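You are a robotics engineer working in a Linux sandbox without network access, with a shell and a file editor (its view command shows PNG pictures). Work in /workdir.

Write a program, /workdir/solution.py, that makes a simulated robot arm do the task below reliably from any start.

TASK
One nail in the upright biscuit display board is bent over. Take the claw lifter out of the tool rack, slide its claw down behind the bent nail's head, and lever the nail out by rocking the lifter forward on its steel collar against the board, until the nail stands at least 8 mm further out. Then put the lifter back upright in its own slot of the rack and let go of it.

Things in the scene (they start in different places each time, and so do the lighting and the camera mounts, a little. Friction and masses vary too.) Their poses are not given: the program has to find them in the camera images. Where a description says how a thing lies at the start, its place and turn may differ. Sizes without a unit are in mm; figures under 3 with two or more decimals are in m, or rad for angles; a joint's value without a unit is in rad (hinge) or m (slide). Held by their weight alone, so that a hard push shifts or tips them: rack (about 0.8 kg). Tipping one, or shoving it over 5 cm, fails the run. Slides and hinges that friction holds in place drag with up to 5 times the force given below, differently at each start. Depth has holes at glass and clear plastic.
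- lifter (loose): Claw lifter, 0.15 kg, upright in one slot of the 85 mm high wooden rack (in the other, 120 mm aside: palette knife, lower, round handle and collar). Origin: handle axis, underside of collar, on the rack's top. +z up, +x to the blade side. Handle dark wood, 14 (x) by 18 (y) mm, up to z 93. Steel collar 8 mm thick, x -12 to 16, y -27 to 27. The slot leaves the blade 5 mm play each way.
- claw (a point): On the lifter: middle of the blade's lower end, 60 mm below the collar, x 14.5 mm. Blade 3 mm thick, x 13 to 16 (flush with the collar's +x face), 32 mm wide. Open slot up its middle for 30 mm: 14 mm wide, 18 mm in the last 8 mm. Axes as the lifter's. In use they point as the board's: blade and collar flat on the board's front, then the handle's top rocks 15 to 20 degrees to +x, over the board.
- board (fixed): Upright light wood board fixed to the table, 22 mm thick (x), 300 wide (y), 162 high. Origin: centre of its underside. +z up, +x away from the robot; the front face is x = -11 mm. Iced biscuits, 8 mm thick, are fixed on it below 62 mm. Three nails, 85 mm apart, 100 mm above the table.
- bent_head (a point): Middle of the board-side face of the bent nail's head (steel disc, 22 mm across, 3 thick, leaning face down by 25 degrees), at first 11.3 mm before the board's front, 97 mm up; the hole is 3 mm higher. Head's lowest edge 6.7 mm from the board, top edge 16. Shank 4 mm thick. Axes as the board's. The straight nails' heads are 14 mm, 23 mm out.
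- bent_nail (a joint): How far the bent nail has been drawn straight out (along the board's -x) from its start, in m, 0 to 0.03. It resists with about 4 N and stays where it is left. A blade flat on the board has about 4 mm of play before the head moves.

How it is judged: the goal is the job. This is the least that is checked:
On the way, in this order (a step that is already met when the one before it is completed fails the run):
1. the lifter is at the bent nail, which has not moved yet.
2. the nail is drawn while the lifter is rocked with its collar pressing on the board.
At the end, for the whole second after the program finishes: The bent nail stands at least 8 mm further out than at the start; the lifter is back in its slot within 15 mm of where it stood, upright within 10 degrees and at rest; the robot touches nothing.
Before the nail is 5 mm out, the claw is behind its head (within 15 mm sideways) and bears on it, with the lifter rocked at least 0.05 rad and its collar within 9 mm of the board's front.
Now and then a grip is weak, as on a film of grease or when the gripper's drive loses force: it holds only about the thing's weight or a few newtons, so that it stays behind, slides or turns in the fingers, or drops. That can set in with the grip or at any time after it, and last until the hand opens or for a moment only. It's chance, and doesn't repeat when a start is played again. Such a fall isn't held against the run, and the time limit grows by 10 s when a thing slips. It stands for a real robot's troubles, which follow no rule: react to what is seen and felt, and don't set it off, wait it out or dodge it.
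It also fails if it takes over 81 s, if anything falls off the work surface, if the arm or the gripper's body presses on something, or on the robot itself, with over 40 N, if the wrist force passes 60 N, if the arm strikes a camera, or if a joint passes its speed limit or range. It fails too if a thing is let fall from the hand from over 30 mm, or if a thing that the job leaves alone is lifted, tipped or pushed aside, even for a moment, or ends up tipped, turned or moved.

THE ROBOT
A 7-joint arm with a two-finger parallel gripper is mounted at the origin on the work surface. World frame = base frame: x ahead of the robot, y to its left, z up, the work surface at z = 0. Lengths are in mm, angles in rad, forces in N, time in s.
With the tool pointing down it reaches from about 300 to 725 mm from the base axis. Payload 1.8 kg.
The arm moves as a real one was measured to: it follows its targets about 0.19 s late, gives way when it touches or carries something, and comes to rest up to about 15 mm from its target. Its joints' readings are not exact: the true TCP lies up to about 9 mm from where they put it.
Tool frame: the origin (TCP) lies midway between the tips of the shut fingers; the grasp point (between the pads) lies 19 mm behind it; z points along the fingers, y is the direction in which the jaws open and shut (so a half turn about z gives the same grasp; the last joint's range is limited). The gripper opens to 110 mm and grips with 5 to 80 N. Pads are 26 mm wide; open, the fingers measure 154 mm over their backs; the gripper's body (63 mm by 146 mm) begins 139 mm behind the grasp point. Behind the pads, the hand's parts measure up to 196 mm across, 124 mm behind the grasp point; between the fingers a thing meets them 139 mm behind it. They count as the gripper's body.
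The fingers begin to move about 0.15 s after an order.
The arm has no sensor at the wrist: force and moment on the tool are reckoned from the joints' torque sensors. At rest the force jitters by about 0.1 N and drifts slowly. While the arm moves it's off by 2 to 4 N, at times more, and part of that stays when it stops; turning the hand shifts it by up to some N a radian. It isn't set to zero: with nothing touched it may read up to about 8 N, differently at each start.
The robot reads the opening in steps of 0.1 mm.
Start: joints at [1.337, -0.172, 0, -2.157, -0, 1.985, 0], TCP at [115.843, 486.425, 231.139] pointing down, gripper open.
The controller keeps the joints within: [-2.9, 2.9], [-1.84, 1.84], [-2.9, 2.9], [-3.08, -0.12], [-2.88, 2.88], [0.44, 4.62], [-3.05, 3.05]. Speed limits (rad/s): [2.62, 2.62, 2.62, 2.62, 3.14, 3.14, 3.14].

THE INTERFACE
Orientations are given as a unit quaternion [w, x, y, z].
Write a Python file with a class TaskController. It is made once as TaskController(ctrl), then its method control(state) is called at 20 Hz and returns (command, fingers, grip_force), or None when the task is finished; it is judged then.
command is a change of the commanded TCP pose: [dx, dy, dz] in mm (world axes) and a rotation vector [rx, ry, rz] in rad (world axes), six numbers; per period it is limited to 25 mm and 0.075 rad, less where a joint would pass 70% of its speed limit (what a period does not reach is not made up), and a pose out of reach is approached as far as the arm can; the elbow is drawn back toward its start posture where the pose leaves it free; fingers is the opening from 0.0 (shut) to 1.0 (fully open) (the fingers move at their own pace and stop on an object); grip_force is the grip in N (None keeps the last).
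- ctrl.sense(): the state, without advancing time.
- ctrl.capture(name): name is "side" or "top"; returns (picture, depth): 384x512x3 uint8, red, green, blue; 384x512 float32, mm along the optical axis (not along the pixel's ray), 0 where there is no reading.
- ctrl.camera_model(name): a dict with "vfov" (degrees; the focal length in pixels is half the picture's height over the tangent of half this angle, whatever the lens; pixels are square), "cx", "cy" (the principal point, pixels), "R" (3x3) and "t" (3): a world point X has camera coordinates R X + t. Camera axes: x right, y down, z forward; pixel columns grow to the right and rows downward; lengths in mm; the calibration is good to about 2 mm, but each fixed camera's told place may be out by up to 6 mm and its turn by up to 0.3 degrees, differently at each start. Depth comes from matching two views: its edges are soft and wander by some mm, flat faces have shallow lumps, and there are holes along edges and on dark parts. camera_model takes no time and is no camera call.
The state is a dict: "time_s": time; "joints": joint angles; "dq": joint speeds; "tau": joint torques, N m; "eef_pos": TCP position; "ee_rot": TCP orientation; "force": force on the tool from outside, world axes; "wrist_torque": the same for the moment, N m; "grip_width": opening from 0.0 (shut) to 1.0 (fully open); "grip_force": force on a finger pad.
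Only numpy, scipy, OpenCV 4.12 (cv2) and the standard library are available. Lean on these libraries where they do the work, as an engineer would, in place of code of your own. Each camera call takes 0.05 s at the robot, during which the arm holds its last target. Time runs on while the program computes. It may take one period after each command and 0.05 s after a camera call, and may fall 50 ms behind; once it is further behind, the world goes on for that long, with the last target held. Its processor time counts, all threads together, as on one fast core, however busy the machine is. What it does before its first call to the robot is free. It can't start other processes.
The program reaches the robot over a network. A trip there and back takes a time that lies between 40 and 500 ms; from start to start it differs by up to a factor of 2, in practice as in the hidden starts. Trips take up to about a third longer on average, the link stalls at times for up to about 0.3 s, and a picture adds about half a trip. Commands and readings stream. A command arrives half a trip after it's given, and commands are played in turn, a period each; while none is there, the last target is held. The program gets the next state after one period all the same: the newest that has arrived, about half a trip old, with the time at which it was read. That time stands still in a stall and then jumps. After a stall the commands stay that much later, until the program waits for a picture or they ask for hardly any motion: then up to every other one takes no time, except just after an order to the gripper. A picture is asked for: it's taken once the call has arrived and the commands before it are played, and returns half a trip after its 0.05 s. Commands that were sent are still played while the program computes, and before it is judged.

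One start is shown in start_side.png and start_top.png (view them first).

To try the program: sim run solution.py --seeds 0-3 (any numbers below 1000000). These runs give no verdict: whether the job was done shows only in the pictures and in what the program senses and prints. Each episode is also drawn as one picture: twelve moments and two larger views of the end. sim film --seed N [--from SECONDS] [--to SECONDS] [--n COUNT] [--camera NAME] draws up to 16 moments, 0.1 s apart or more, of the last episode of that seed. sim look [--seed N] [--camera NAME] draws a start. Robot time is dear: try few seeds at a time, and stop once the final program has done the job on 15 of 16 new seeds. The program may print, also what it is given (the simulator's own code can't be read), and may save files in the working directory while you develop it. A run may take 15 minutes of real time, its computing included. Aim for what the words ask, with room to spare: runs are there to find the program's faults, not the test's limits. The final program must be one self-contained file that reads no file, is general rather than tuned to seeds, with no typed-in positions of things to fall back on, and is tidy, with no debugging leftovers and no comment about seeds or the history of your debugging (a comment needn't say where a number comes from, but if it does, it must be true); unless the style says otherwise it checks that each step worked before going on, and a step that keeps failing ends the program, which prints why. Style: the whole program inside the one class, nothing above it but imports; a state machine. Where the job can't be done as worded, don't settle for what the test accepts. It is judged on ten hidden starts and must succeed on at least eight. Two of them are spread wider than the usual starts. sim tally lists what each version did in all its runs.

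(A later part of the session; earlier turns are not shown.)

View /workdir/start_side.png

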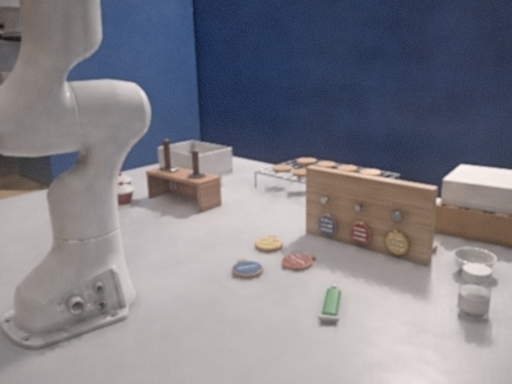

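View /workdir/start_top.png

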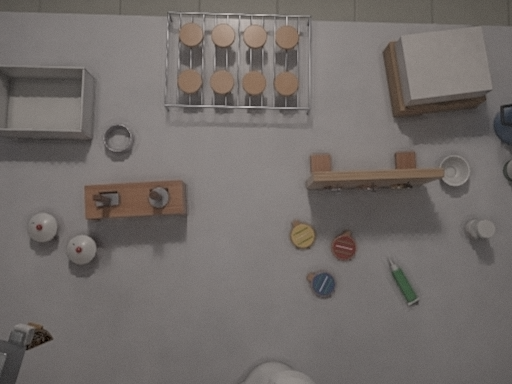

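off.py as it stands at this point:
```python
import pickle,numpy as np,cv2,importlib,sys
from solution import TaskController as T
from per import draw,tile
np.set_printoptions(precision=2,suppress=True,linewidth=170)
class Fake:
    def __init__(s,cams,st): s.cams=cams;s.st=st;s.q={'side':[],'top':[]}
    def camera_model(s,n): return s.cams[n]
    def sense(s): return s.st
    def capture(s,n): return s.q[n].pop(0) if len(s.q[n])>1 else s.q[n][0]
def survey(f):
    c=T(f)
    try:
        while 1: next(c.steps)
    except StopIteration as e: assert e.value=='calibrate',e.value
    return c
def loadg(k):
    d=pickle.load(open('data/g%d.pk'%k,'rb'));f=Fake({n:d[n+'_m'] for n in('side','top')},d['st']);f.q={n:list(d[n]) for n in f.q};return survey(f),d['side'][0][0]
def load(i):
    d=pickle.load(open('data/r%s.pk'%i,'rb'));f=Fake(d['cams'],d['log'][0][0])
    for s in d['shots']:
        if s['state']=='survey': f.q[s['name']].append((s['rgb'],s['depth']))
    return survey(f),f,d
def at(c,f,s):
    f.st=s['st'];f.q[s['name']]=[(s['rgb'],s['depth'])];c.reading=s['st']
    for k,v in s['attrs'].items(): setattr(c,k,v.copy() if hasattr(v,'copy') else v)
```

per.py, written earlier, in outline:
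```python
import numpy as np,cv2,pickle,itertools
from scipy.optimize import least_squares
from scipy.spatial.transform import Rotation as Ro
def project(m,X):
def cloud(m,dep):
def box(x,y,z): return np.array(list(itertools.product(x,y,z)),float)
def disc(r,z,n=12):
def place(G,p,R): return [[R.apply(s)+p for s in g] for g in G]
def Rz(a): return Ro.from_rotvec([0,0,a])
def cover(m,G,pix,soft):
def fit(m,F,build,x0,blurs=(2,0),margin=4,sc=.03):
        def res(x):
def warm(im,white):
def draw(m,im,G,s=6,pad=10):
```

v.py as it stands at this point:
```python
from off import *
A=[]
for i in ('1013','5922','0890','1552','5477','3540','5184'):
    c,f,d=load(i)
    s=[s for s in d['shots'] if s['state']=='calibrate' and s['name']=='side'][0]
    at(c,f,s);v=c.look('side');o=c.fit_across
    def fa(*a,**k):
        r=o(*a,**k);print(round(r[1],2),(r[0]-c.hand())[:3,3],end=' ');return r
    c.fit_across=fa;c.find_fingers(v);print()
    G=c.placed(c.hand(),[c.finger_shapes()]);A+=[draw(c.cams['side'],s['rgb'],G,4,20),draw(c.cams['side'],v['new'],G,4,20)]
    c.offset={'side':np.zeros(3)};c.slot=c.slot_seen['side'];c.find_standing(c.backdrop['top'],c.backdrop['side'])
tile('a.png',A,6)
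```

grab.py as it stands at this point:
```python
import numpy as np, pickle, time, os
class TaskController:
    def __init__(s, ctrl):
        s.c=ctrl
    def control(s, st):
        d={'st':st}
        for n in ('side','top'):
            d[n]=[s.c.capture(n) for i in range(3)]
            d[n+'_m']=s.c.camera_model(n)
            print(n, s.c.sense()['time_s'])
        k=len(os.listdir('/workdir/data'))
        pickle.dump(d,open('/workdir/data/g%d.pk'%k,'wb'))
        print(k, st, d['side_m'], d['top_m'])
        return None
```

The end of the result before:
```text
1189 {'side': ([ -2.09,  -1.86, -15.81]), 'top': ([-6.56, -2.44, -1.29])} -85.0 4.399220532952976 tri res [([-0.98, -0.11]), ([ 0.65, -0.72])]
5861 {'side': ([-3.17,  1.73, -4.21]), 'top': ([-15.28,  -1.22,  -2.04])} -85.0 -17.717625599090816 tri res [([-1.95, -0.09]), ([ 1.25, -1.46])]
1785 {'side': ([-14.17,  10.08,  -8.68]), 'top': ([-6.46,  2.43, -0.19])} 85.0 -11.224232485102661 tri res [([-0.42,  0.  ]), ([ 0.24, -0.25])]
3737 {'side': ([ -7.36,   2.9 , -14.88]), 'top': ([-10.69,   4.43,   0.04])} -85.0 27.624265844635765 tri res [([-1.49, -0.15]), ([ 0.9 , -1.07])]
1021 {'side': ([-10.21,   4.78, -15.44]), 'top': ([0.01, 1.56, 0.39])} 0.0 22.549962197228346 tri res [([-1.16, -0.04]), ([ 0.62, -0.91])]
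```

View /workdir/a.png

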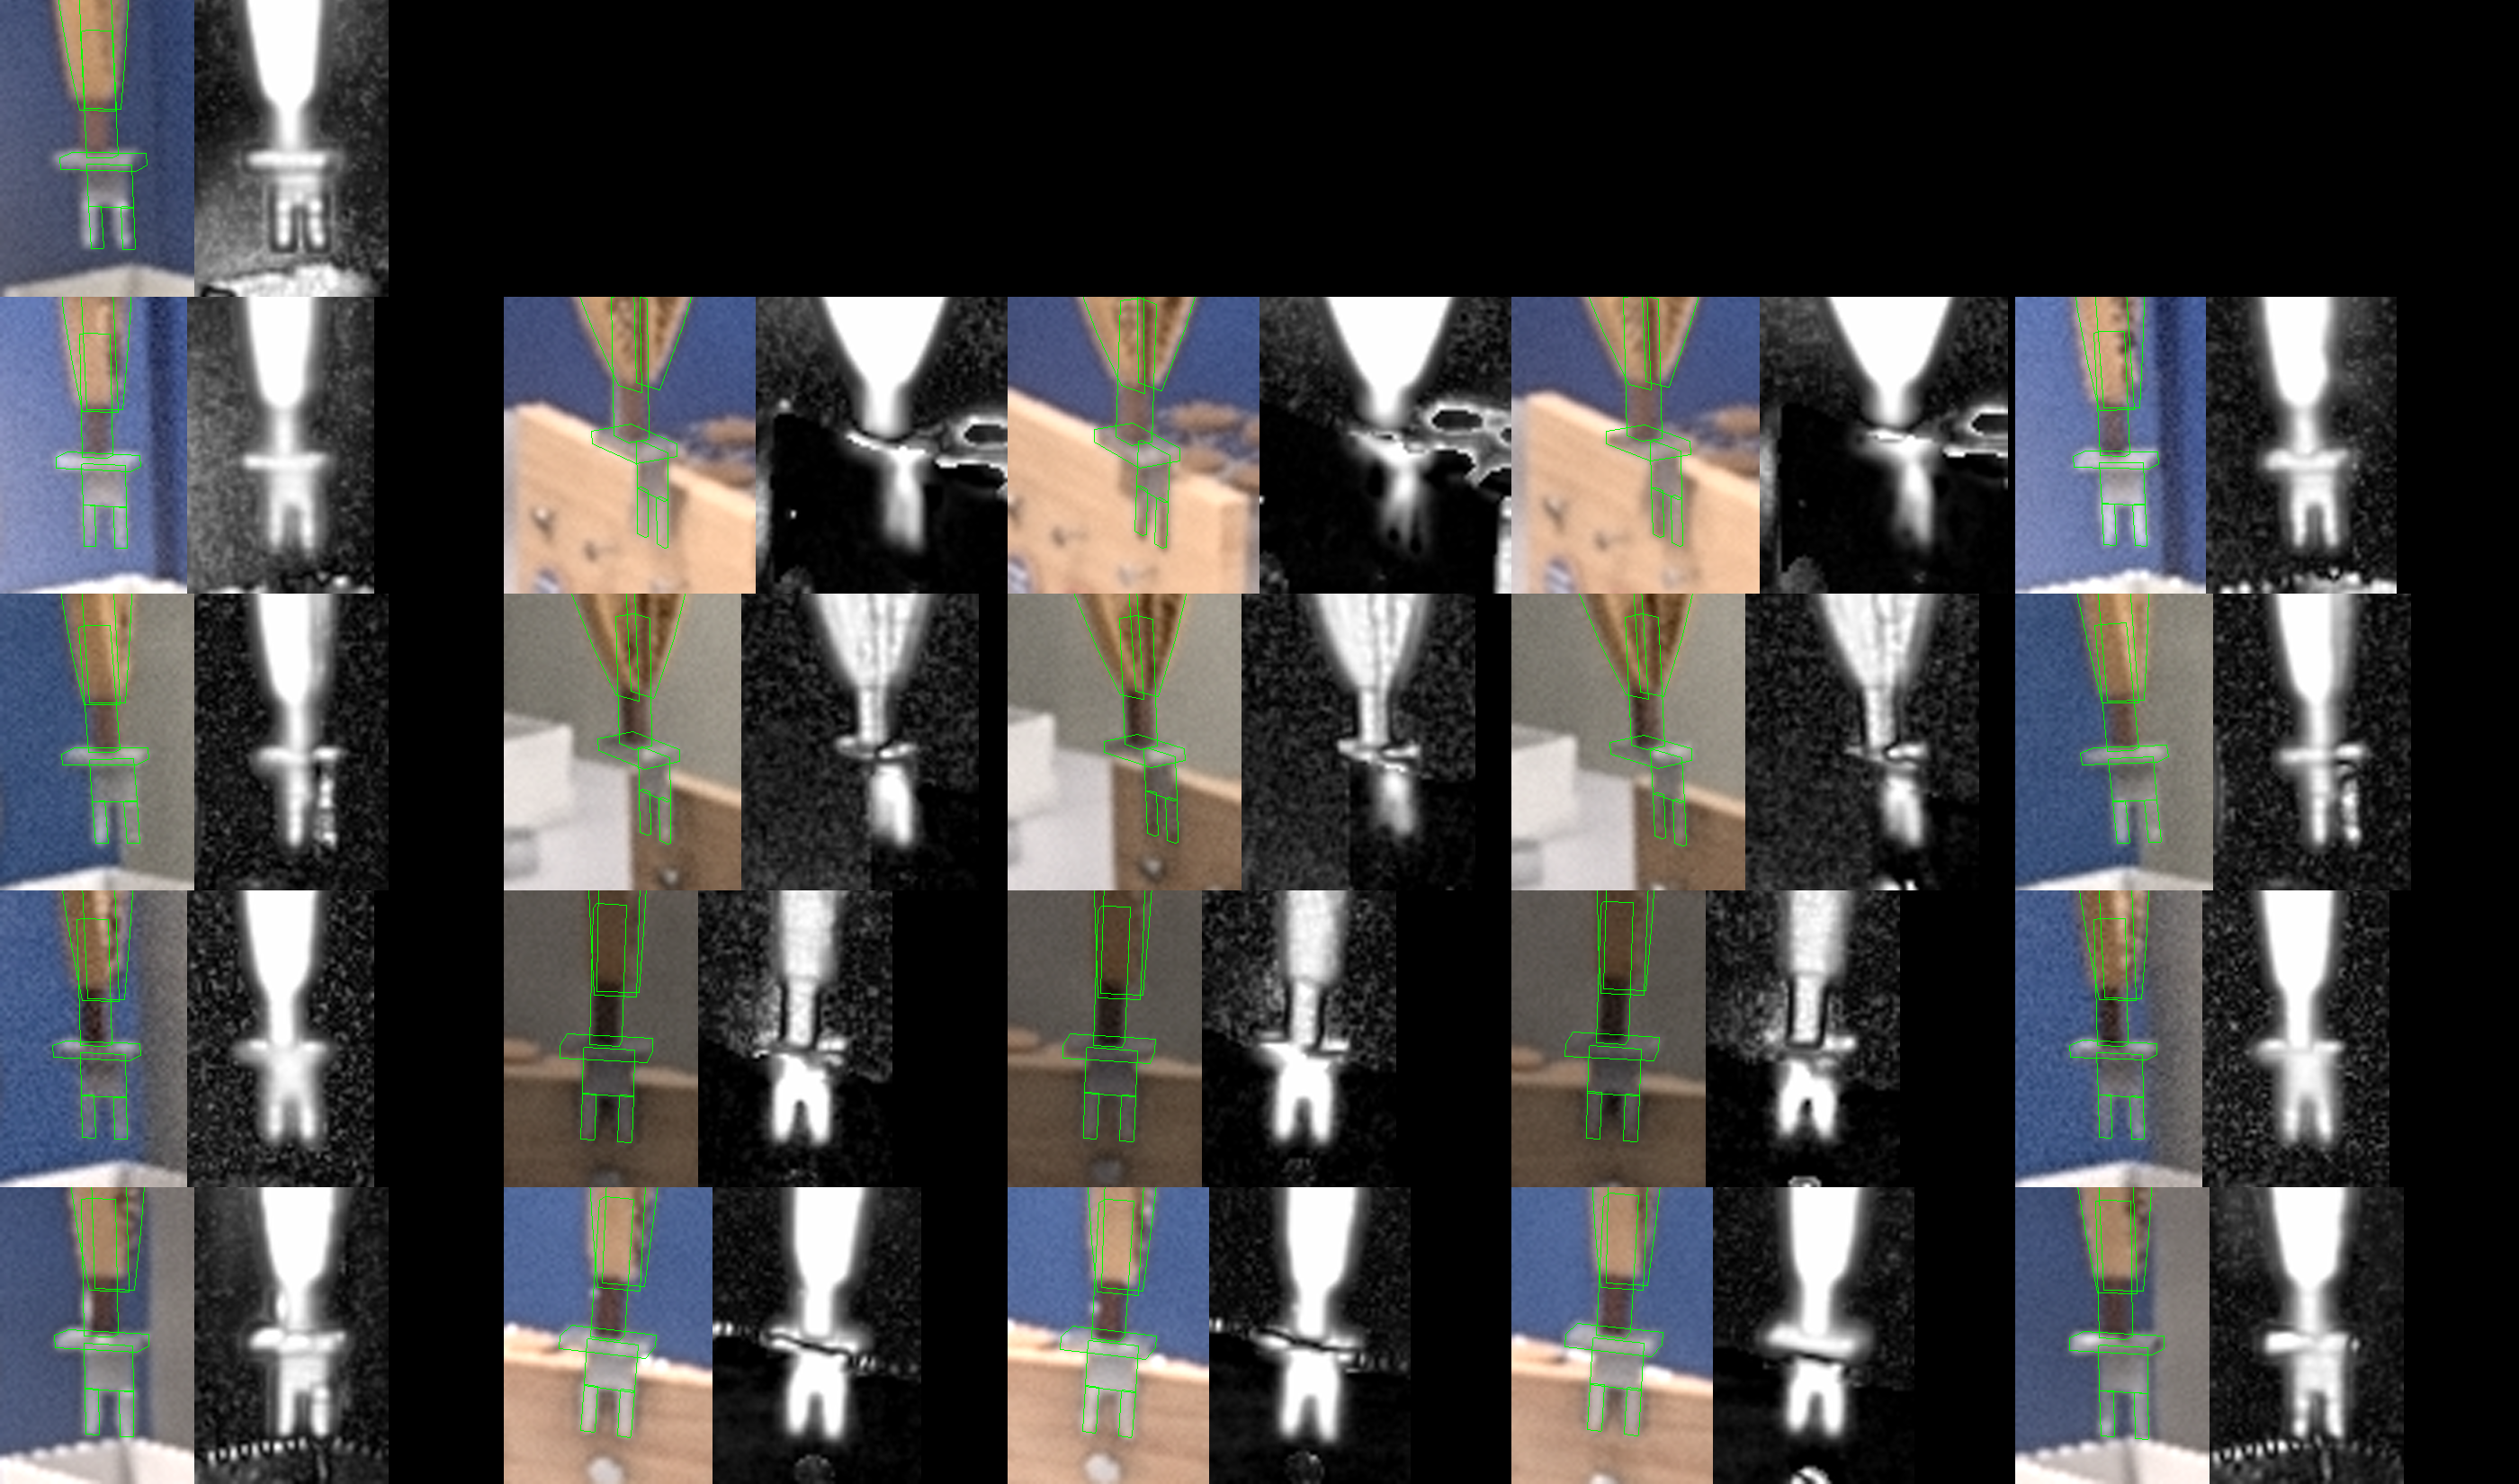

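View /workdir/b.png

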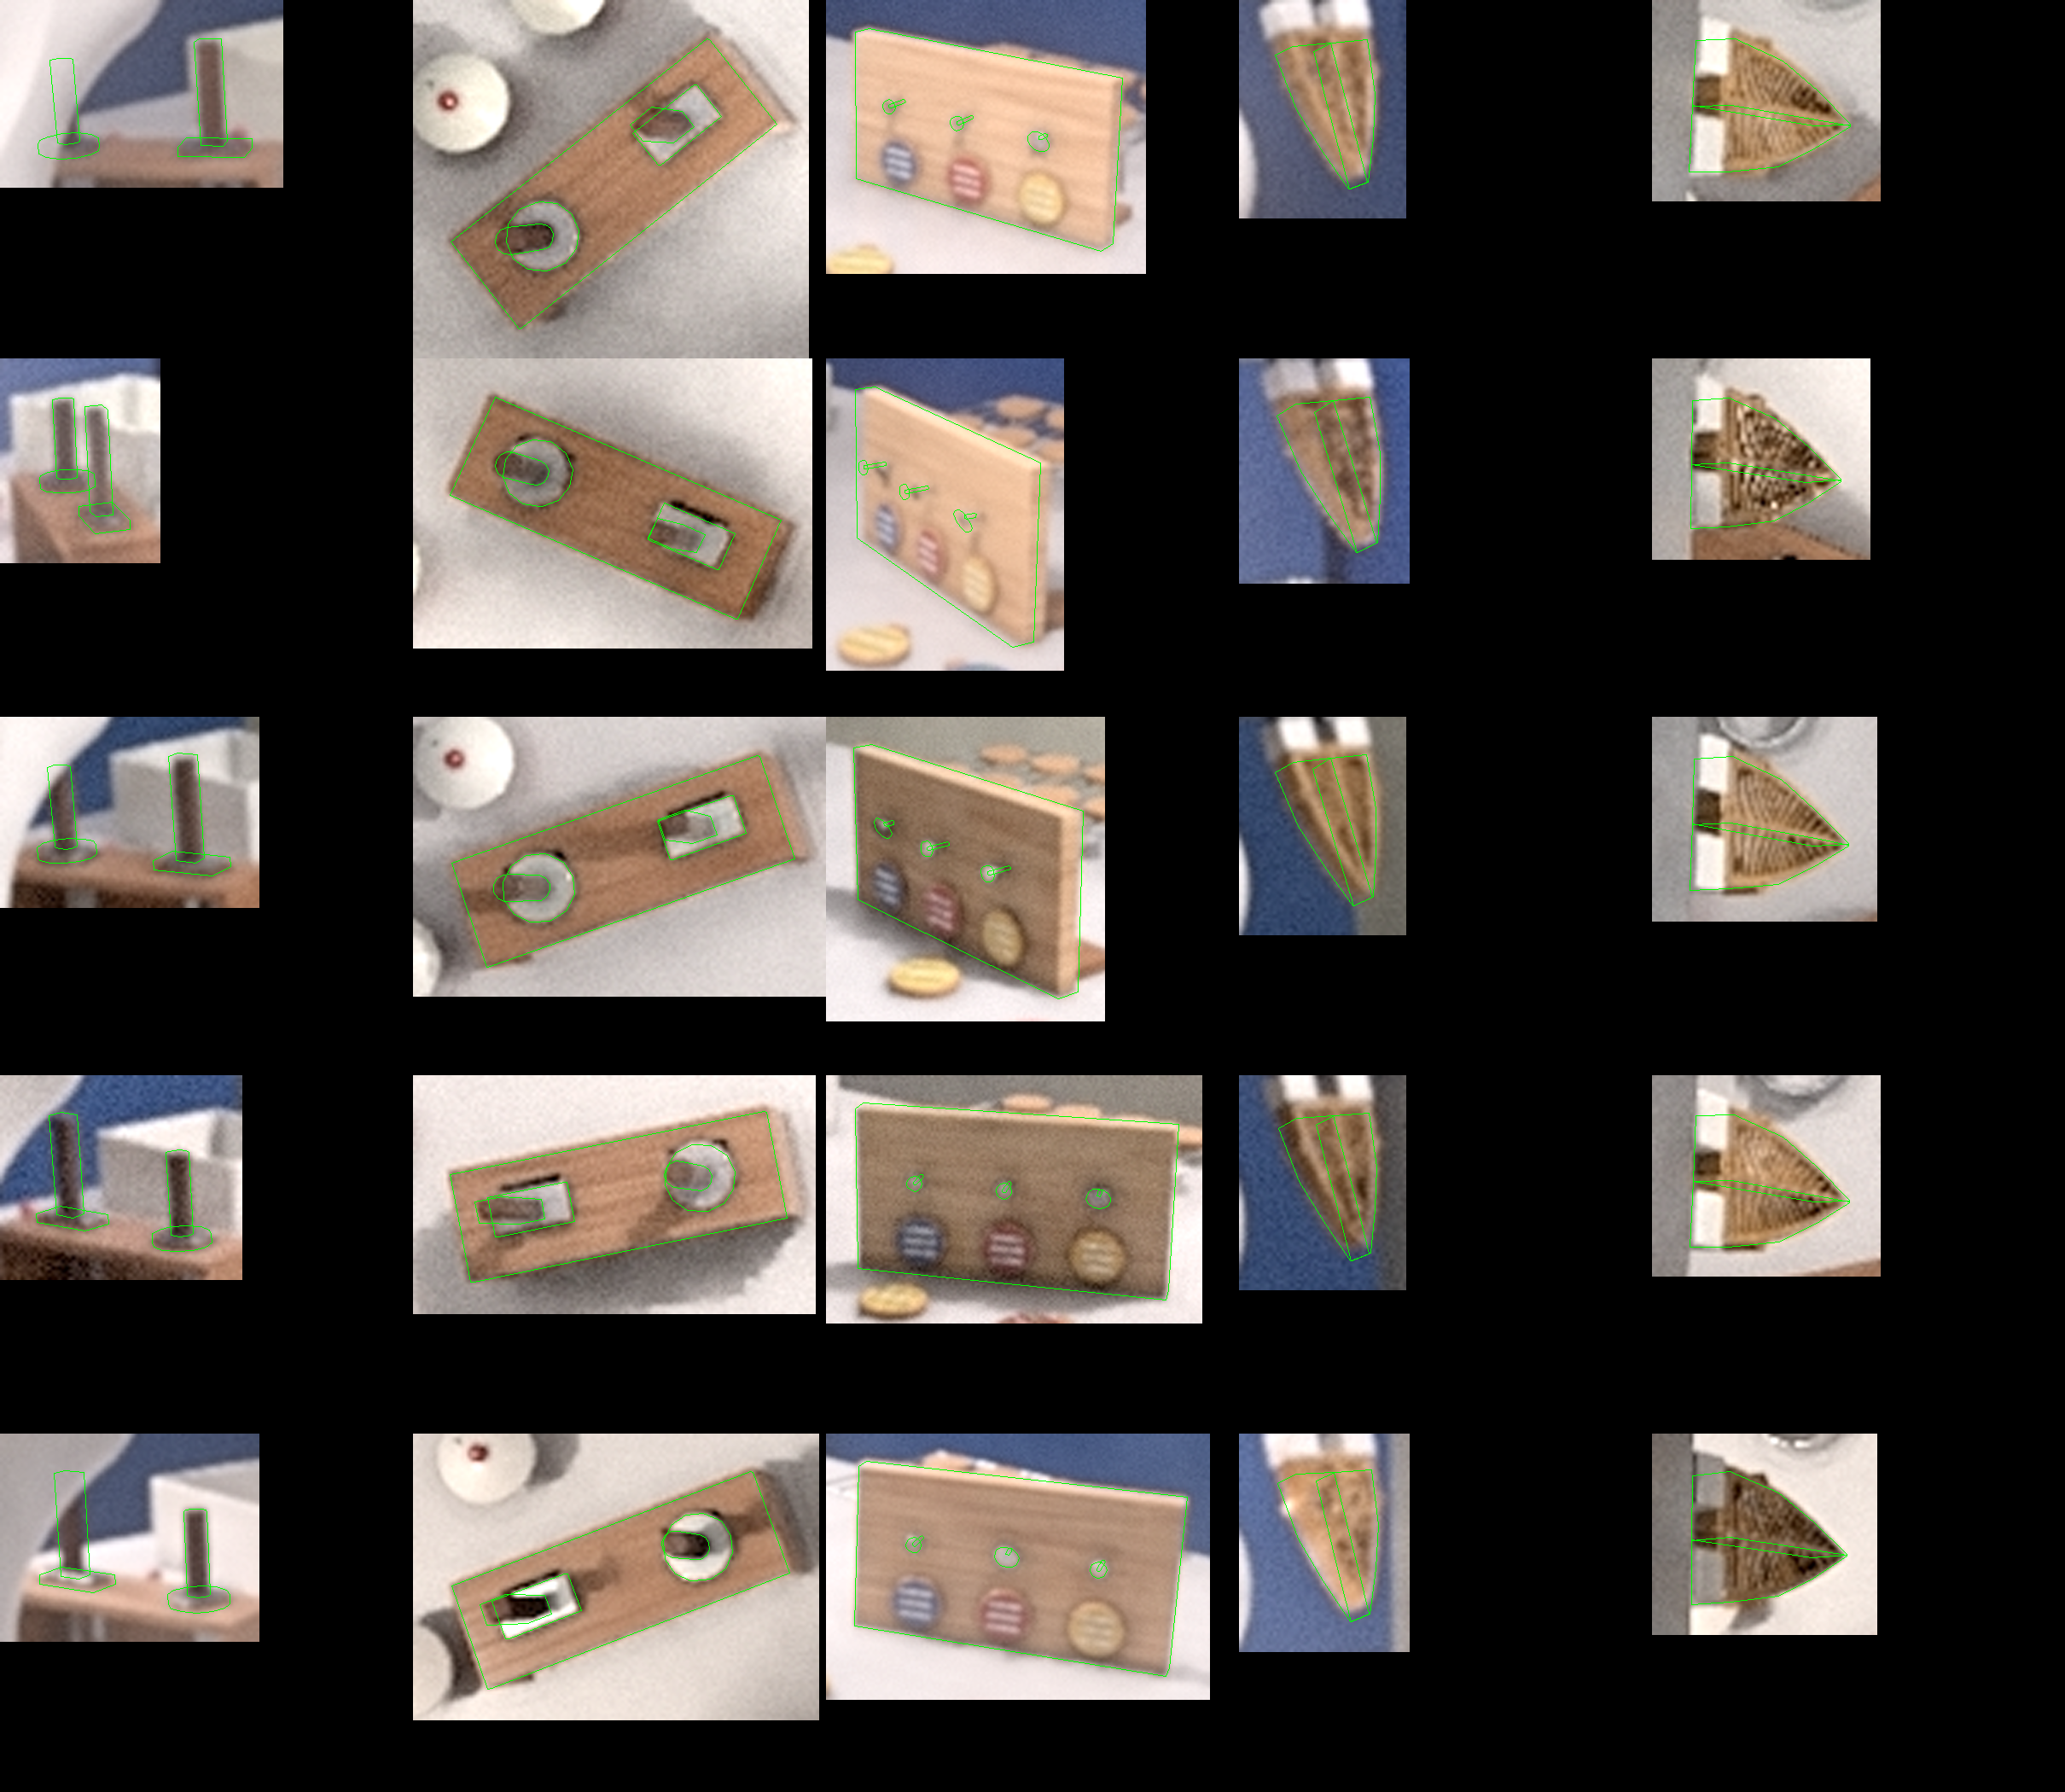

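```bash
cd /workdir; cat > grab.py <<'E'
import pickle
class TaskController:
    def __init__(s, ctrl):
        s.c=ctrl
    def control(s, st):
        d={'st':st}
        for n,k in (('side',3),('top',2)):
            d[n]=[s.c.capture(n) for i in range(k)]
            d[n+'_m']=s.c.camera_model(n)
        k=10000+int(abs(d['top_m']['t'][0]*1e3)%10000)
        pickle.dump(d,open('/workdir/data/g%d.pk'%k,'wb'))
        print('id',k)
E
sim run grab.py --seeds 100-131 | grep -E "^seed|id " | paste - - | awk '{print $2,$NF}' | tr '\n' ' '
cat >> off.py <<'E'
import glob,re
def allstarts():
    for k in sorted(int(re.findall(r'\d+',p)[0]) for p in glob.glob('data/g*.pk')):
        yield 'g%d'%k,loadg(k)[0]
    for i in ('1189','1021','6132','5861','1785','8898','3737'): yield i,load(i)[0]
E
cat > v.py <<'E'
from off import *
from per import project
A=[];O={}
for i,c in allstarts():
    b=c.board_side;e=c.apply(np.linalg.inv(b),c.eye('side'));ang=np.degrees(np.arctan2(-e[1],-e[0]))
    y,z=np.meshgrid(np.linspace(130,-130,390),np.linspace(125,70,82));uv=c.project('side',c.apply(b,np.dstack([y*0-20,y,z]))).astype('f4')
    im=cv2.remap(c.backdrop['side']['colour'],uv,None,cv2.INTER_CUBIC);im=im/np.median(im[...,0])*170
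    bt=c.head_seen['top']@c.pose(-c.HEAD-[0,c.nail_y,0]);y,x=np.meshgrid(np.linspace(130,-130,390),np.linspace(-3,-48,68));uv=c.project('top',c.apply(bt,np.dstack([x,y,x*0+100]))).astype('f4')
    t=cv2.remap(c.backdrop['top']['colour'],uv,None,cv2.INTER_CUBIC)*160
    im=np.vstack([im,t,t[:6]*0]).clip(0,255).astype('u1')[:,:,::-1].copy();cv2.putText(im,'%s %d %s'%(i,ang,{85:'L',0:'M',-85:'R'}[c.nail_y]),(2,12),0,.45,(0,0,0));A.append(np.pad(im,((0,0),(0,6),(0,0))));O[i]=ang
    print(i,round(ang),c.eye('side').round(),c.eye('top').round(),c.rack[:2,3].round(),round(np.degrees(np.arctan2(c.rack[1,0],c.rack[0,0]))),b[:2,3].round(),round(np.degrees(np.arctan2(b[1,0],b[0,0]))))
tile('a.png',A,5)
E
OMP_NUM_THREADS=1 python3 v.py
```

View /workdir/a.png

```text
100: 16660 101: 10728 102: 19334 103: 17464 104: 17939 105: 16750 106: 17890 107: 10974 108: 13983 109: 16808 110: 18006 111: 15765 112: 17893 113: 14028 114: 11660 115: 10230 116: 15089 117: 18657 118: 16607 119: 16034 120: 12125 121: 14762 122: 18344 123: 16948 124: 10455 125: 19466 126: 11721 127: 19822 128: 13211 129: 12830 130: 14805 131: 18134 g0 45 [-357. -751.  429.] [ 371.   34. 1309.] [434. 235.] 1 [ 599. -175.] -14
g1 11 [-378. -728.  429.] [ 378.   45. 1336.] [458. 338.] 6 [ 581. -101.] 22
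g2 35 [-362. -733.  465.] [ 365.   61. 1335.] [445. 270.] -16 [546. -36.] 2
g3 23 [-358. -737.  443.] [ 353.   44. 1330.] [500. 183.] -4 [ 563. -171.] 9
g4 28 [-375. -740.  448.] [ 363.   56. 1321.] [512. 266.] 12 [ 622. -112.] 5
g5 42 [-342. -764.  457.] [ 355.   31. 1334.] [556. 179.] -5 [ 588. -180.] -10
g6 36 [-357. -751.  442.] [ 391.   30. 1324.] [400. 318.] 28 [489. -82.] 2
g7 33 [-376. -756.  449.] [ 350.   35. 1314.] [435. 209.] -2 [ 491. -127.] 3
g10230 19 [-350. -735.  468.] [ 355.   37. 1306.] [412. 305.] -21 [ 552. -131.] 15
g10455 14 [-343. -750.  454.] [ 396.   24. 1317.] [415. 285.] 10 [516. -35.] 25
g10728 58 [-343. -741.  432.] [ 368.   37. 1305.] [446. 180.] -10 [ 537. -210.] -27
g10974 50 [-346. -739.  429.] [ 357.   29. 1337.] [491. 166.] -27 [ 560. -173.] -18
g11660 34 [-357. -730.  443.] [ 390.   43. 1308.] [378. 293.] 17 [ 487. -147.] 0
g11721 38 [-371. -746.  458.] [ 370.   39. 1338.] [476. 189.] -1 [613. -92.] -4
g12125 49 [-377. -740.  440.] [ 376.   54. 1332.] [422. 192.] 5 [ 528. -218.] -19
g12830 28 [-368. -764.  469.] [ 391.   46. 1334.] [368. 322.] 11 [ 576. -202.] 3
g13211 35 [-343. -758.  447.] [ 392.   49. 1342.] [474. 318.] 27 [608. -53.] 1
g13983 45 [-353. -739.  445.] [ 381.   43. 1307.] [385. 226.] 9 [488. -87.] -7
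g14028 25 [-364. -739.  432.] [ 365.   43. 1336.] [405. 213.] -5 [526. -73.] 12
g14762 25 [-346. -731.  445.] [ 366.   36. 1325.] [449. 344.] 11 [ 508. -177.] 8
g14805 29 [-342. -729.  468.] [ 365.   29. 1341.] [363. 388.] 11 [ 469. -203.] 4
g15089 30 [-353. -732.  442.] [ 392.   54. 1304.] [413. 195.] 9 [ 557. -141.] 3
g15765 35 [-371. -750.  432.] [ 392.   50. 1337.] [444. 270.] 26 [480. -74.] 3
g16034 36 [-369. -728.  458.] [ 390.   28. 1310.] [467. 285.] -6 [ 601. -170.] -6
g16607 47 [-359. -742.  435.] [ 369.   50. 1326.] [369. 406.] 27 [ 485. -125.] -11
g16660 50 [-352. -733.  441.] [ 381.   21. 1329.] [397. 384.] 23 [481. -98.] -12
g16750 36 [-368. -761.  465.] [ 359.   51. 1306.] [389. 228.] 15 [ 601. -138.] -3
g16808 44 [-351. -724.  462.] [ 369.   57. 1320.] [549. 212.] -30 [ 593. -109.] -11
g16948 57 [-343. -747.  454.] [ 370.   45. 1340.] [494. 173.] -18 [523. -81.] -19
g17464 28 [-369. -746.  445.] [ 374.   36. 1316.] [535. 235.] -7 [604. -98.] 5
g17890 41 [-375. -746.  444.] [ 361.   23. 1333.] [467. 309.] -1 [536. -58.] -4
g17893 48 [-369. -766.  449.] [ 358.   30. 1322.] [433. 358.] 8 [495. -28.] -7
g17939 33 [-351. -723.  434.] [ 387.   40. 1312.] [529. 195.] -31 [ 609. -105.] 0
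g18006 16 [-373. -748.  461.] [ 367.   55. 1318.] [418. 377.] 28 [ 512. -120.] 19
g18134 71 [-351. -723.  441.] [ 357.   19. 1326.] [417. 287.] -4 [484. -64.] -33
g18344 37 [-379. -761.  471.] [ 358.   45. 1342.] [545. 208.] -19 [ 591. -123.] -4
g18657 55 [-356. -758.  456.] [ 379.   58. 1319.] [397. 233.] 20 [490. -24.] -14
g19334 34 [-347. -740.  438.] [ 363.   26. 1345.] [397. 180.] -34 [470. -81.] 4
g19466 52 [-366. -730.  445.] [ 365.   52. 1325.] [367. 392.] 19 [545.  -4.] -14
g19822 41 [-370. -755.  453.] [ 373.   47. 1332.] [471. 287.] -27 [ 585. -118.] -7
1189 35 [-343. -750.  467.] [ 385.   53. 1326.] [364. 384.] 41 [563.  -5.] 4
1021 12 [-344. -735.  451.] [ 364.   44. 1335.] [385. 366.] 20 [565. -99.] 23
6132 51 [-340. -733.  468.] [ 390.   35. 1340.] [458. 259.] 14 [ 512. -143.] -17
5861 60 [-351. -753.  471.] [ 360.   36. 1341.] [434. 330.] -23 [471.  -7.] -18
1785 51 [-374. -733.  461.] [ 373.   51. 1323.] [396. 357.] 20 [464. -32.] -11
8898 42 [-371. -745.  459.] [ 388.   42. 1337.] [529. 261.] 17 [ 591. -159.] -11
3737 11 [-366. -755.  447.] [ 385.   44. 1328.] [407. 360.] 13 [508. -51.] 28
```

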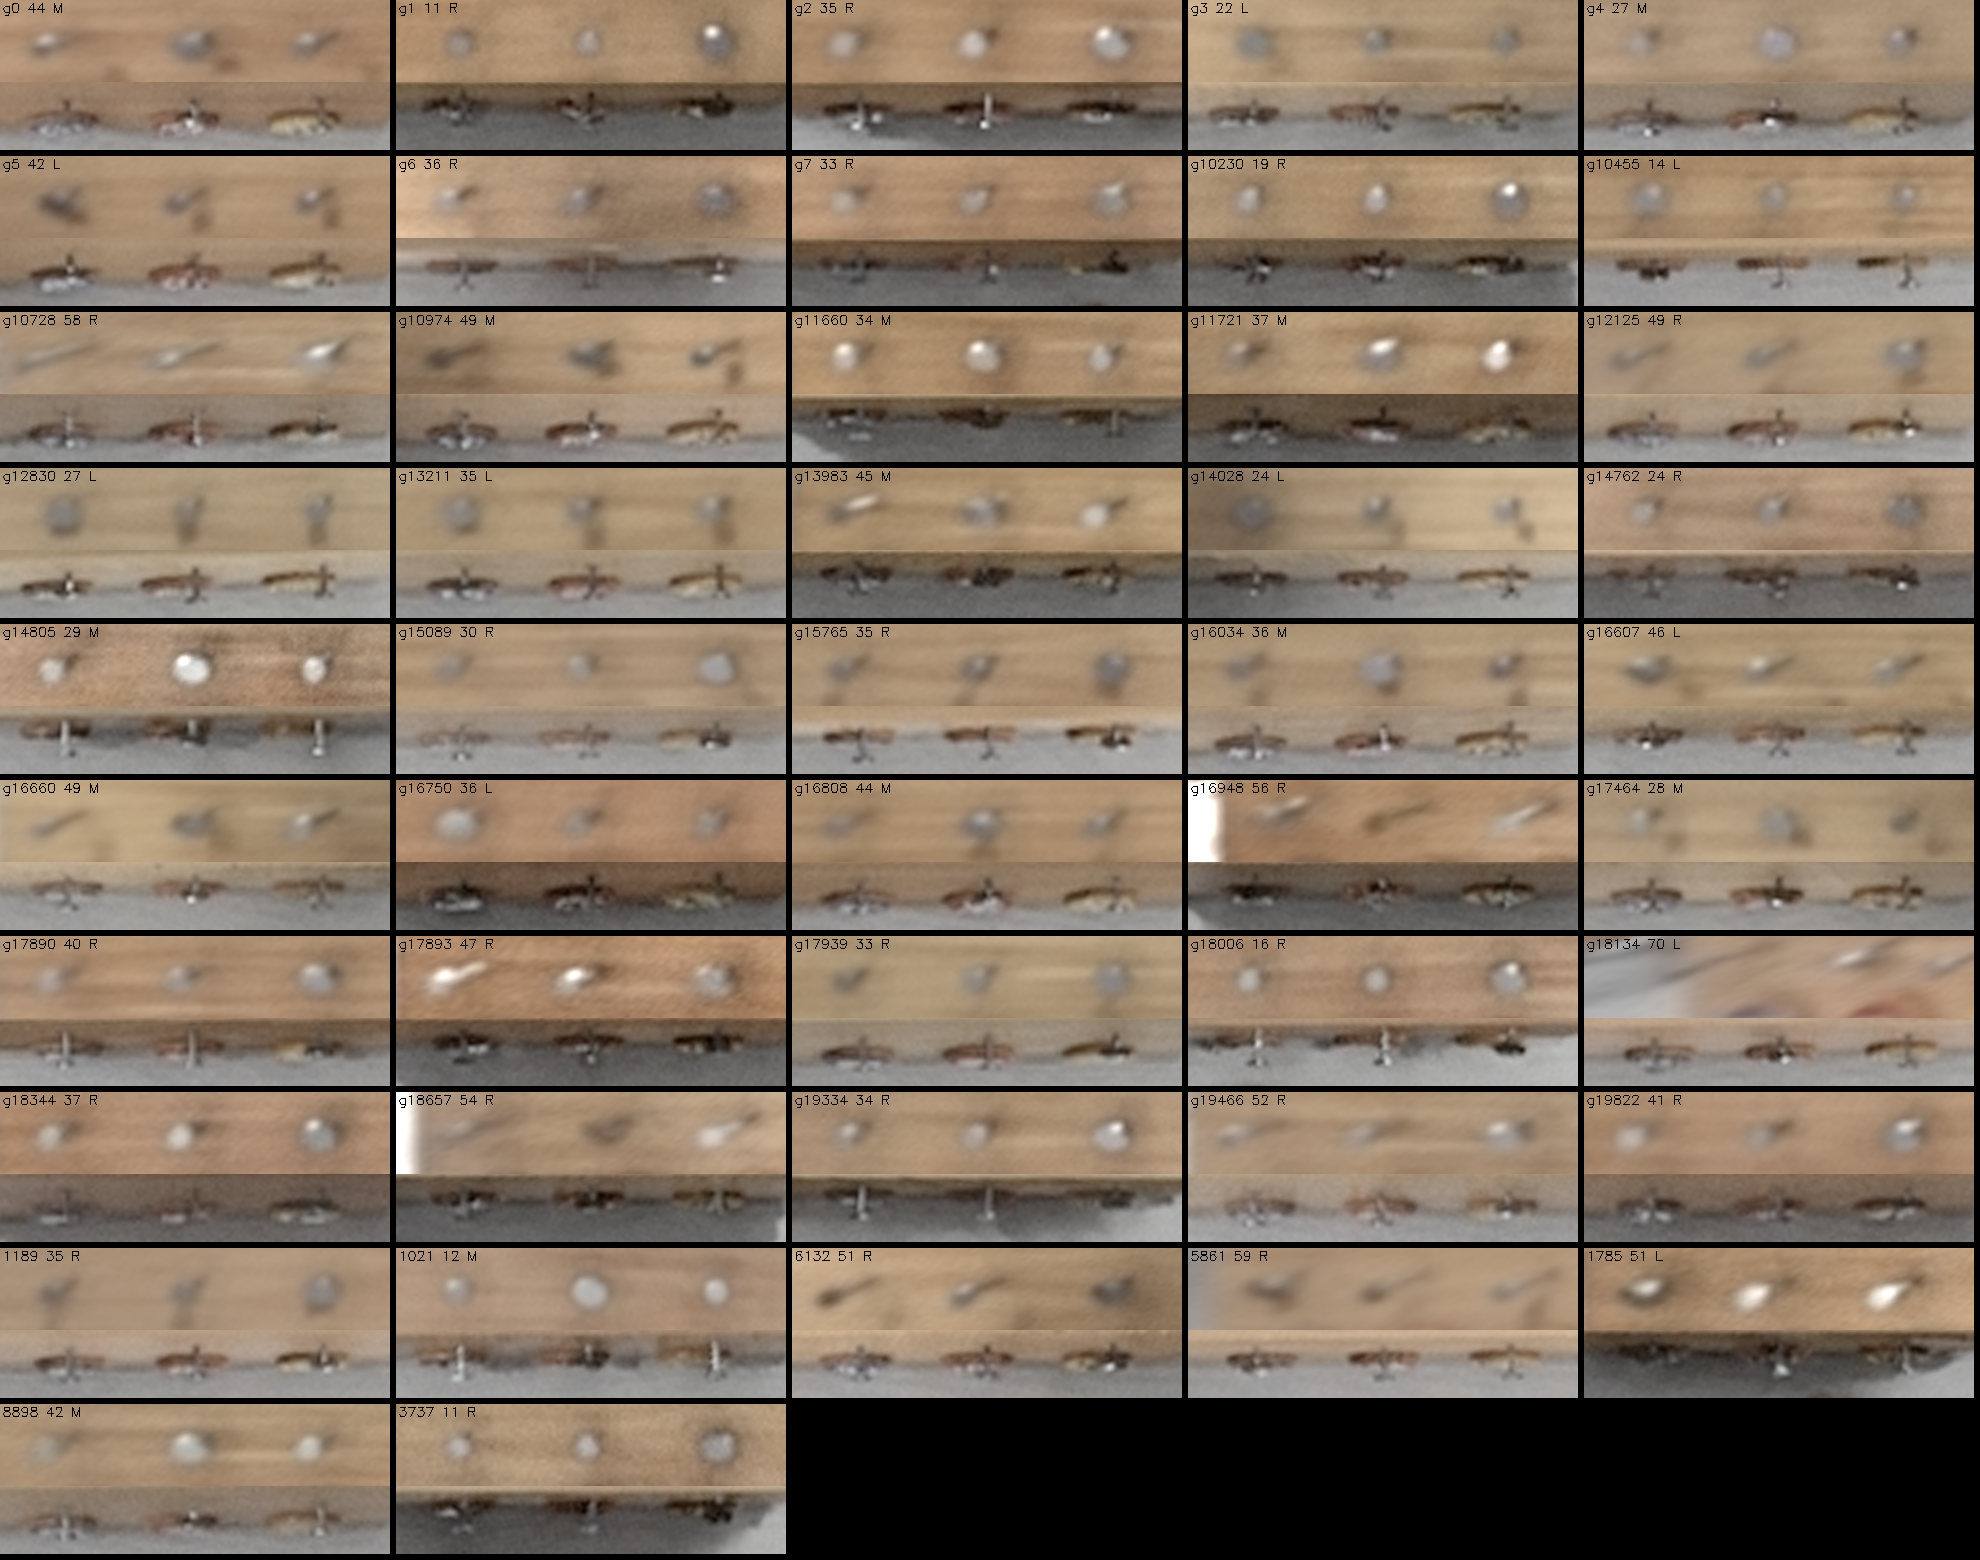

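```bash
cd /workdir; sim film --seed 12 --from 18 --to 28 --n 8; cat > v5.py <<'E'
from off import *
A=[]
for i in sys.argv[1:]:
  c,f,d=load(i);n=0
  for s in d['shots']:
    if s['name']=='side' and s['state'] in('carry','align','withdraw') and n<4:
        n+=1;at(c,f,s);c.hold=c.find_hold(c.look('side'));h=c.pose(c.offset['side'])@c.hand()
        G=c.placed(h@c.held(),c.lifter_shape()[:1])+c.placed(c.board_side,[c.nail_shapes(c.nail_y)[:2]])
        a=draw(c.cams['side'],s['rgb'],G,8,8);pl=cv2.polylines;cv2.polylines=lambda *a:0;b=draw(c.cams['side'],s['rgb'],G,8,8);cv2.polylines=pl
        A.append(np.hstack([a,b]));print(s['state'],c.claw_from_head(),c.head[:3,3])
tile('a.png',A,4)
E
OMP_NUM_THREADS=1 python3 v5.py 1785 6132; OMP_NUM_THREADS=1 python3 - <<'E'
import sys;sys.argv=['',"1785",'14','30']
exec(open('rv.py').read().split("A=[]")[0])
E
```

View /workdir/a.png

View /workdir/p.png

```text
picture: /workdir/pics/part_0_12.png
 16.0 s  hold [np.int64(-6), np.int64(2), 8] [0.5 1.  3.5] 0.24 18.7
carry [-5.38  2.1  31.51] [469.29  46.81 106.69]
 18.6 s  hold [np.int64(0), np.int64(2), 8] [0.5 2.1 3.8] 0.28 15.6
align [13.58 -0.49 20.66] [469.29  46.81 106.69]
 27.9 s  hold [np.int64(0), np.int64(2), 0] [-0.6  1.5  3.4] 0.28 16.5
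withdraw [-3.02 -1.61 37.35] [471.03  43.89 107.11]
 28.1 s  hold [np.int64(0), np.int64(2), 0] [-0.1  1.5  2.6] 0.28 16.8
withdraw [-3.02 -1.94 37.29] [471.03  43.89 107.11]
 16.9 s  hold [np.int64(2), np.int64(2), 8] [4.7 1.6 5.2] 0.24 35.6
carry [-6.21  5.82 30.37] [ 475.19 -221.11  105.08]
 19.4 s  hold [np.int64(2), np.int64(2), 8] [0.5 2.4 9.8] 0.38 25.0
align [11.71 -0.13 20.68] [ 475.19 -221.11  105.08]
 30.0 s  hold [np.int64(0), np.int64(2), 8] [2.3 0.9 3.9] 0.19 40.7
withdraw [-3.19 -3.98 38.1 ] [ 474.81 -223.81  106.25]
 30.2 s  hold [np.int64(0), np.int64(2), 8] [2.5 0.7 4. ] 0.19 40.6
withdraw [-3.18 -3.58 38.24] [ 474.81 -223.81  106.25]
```

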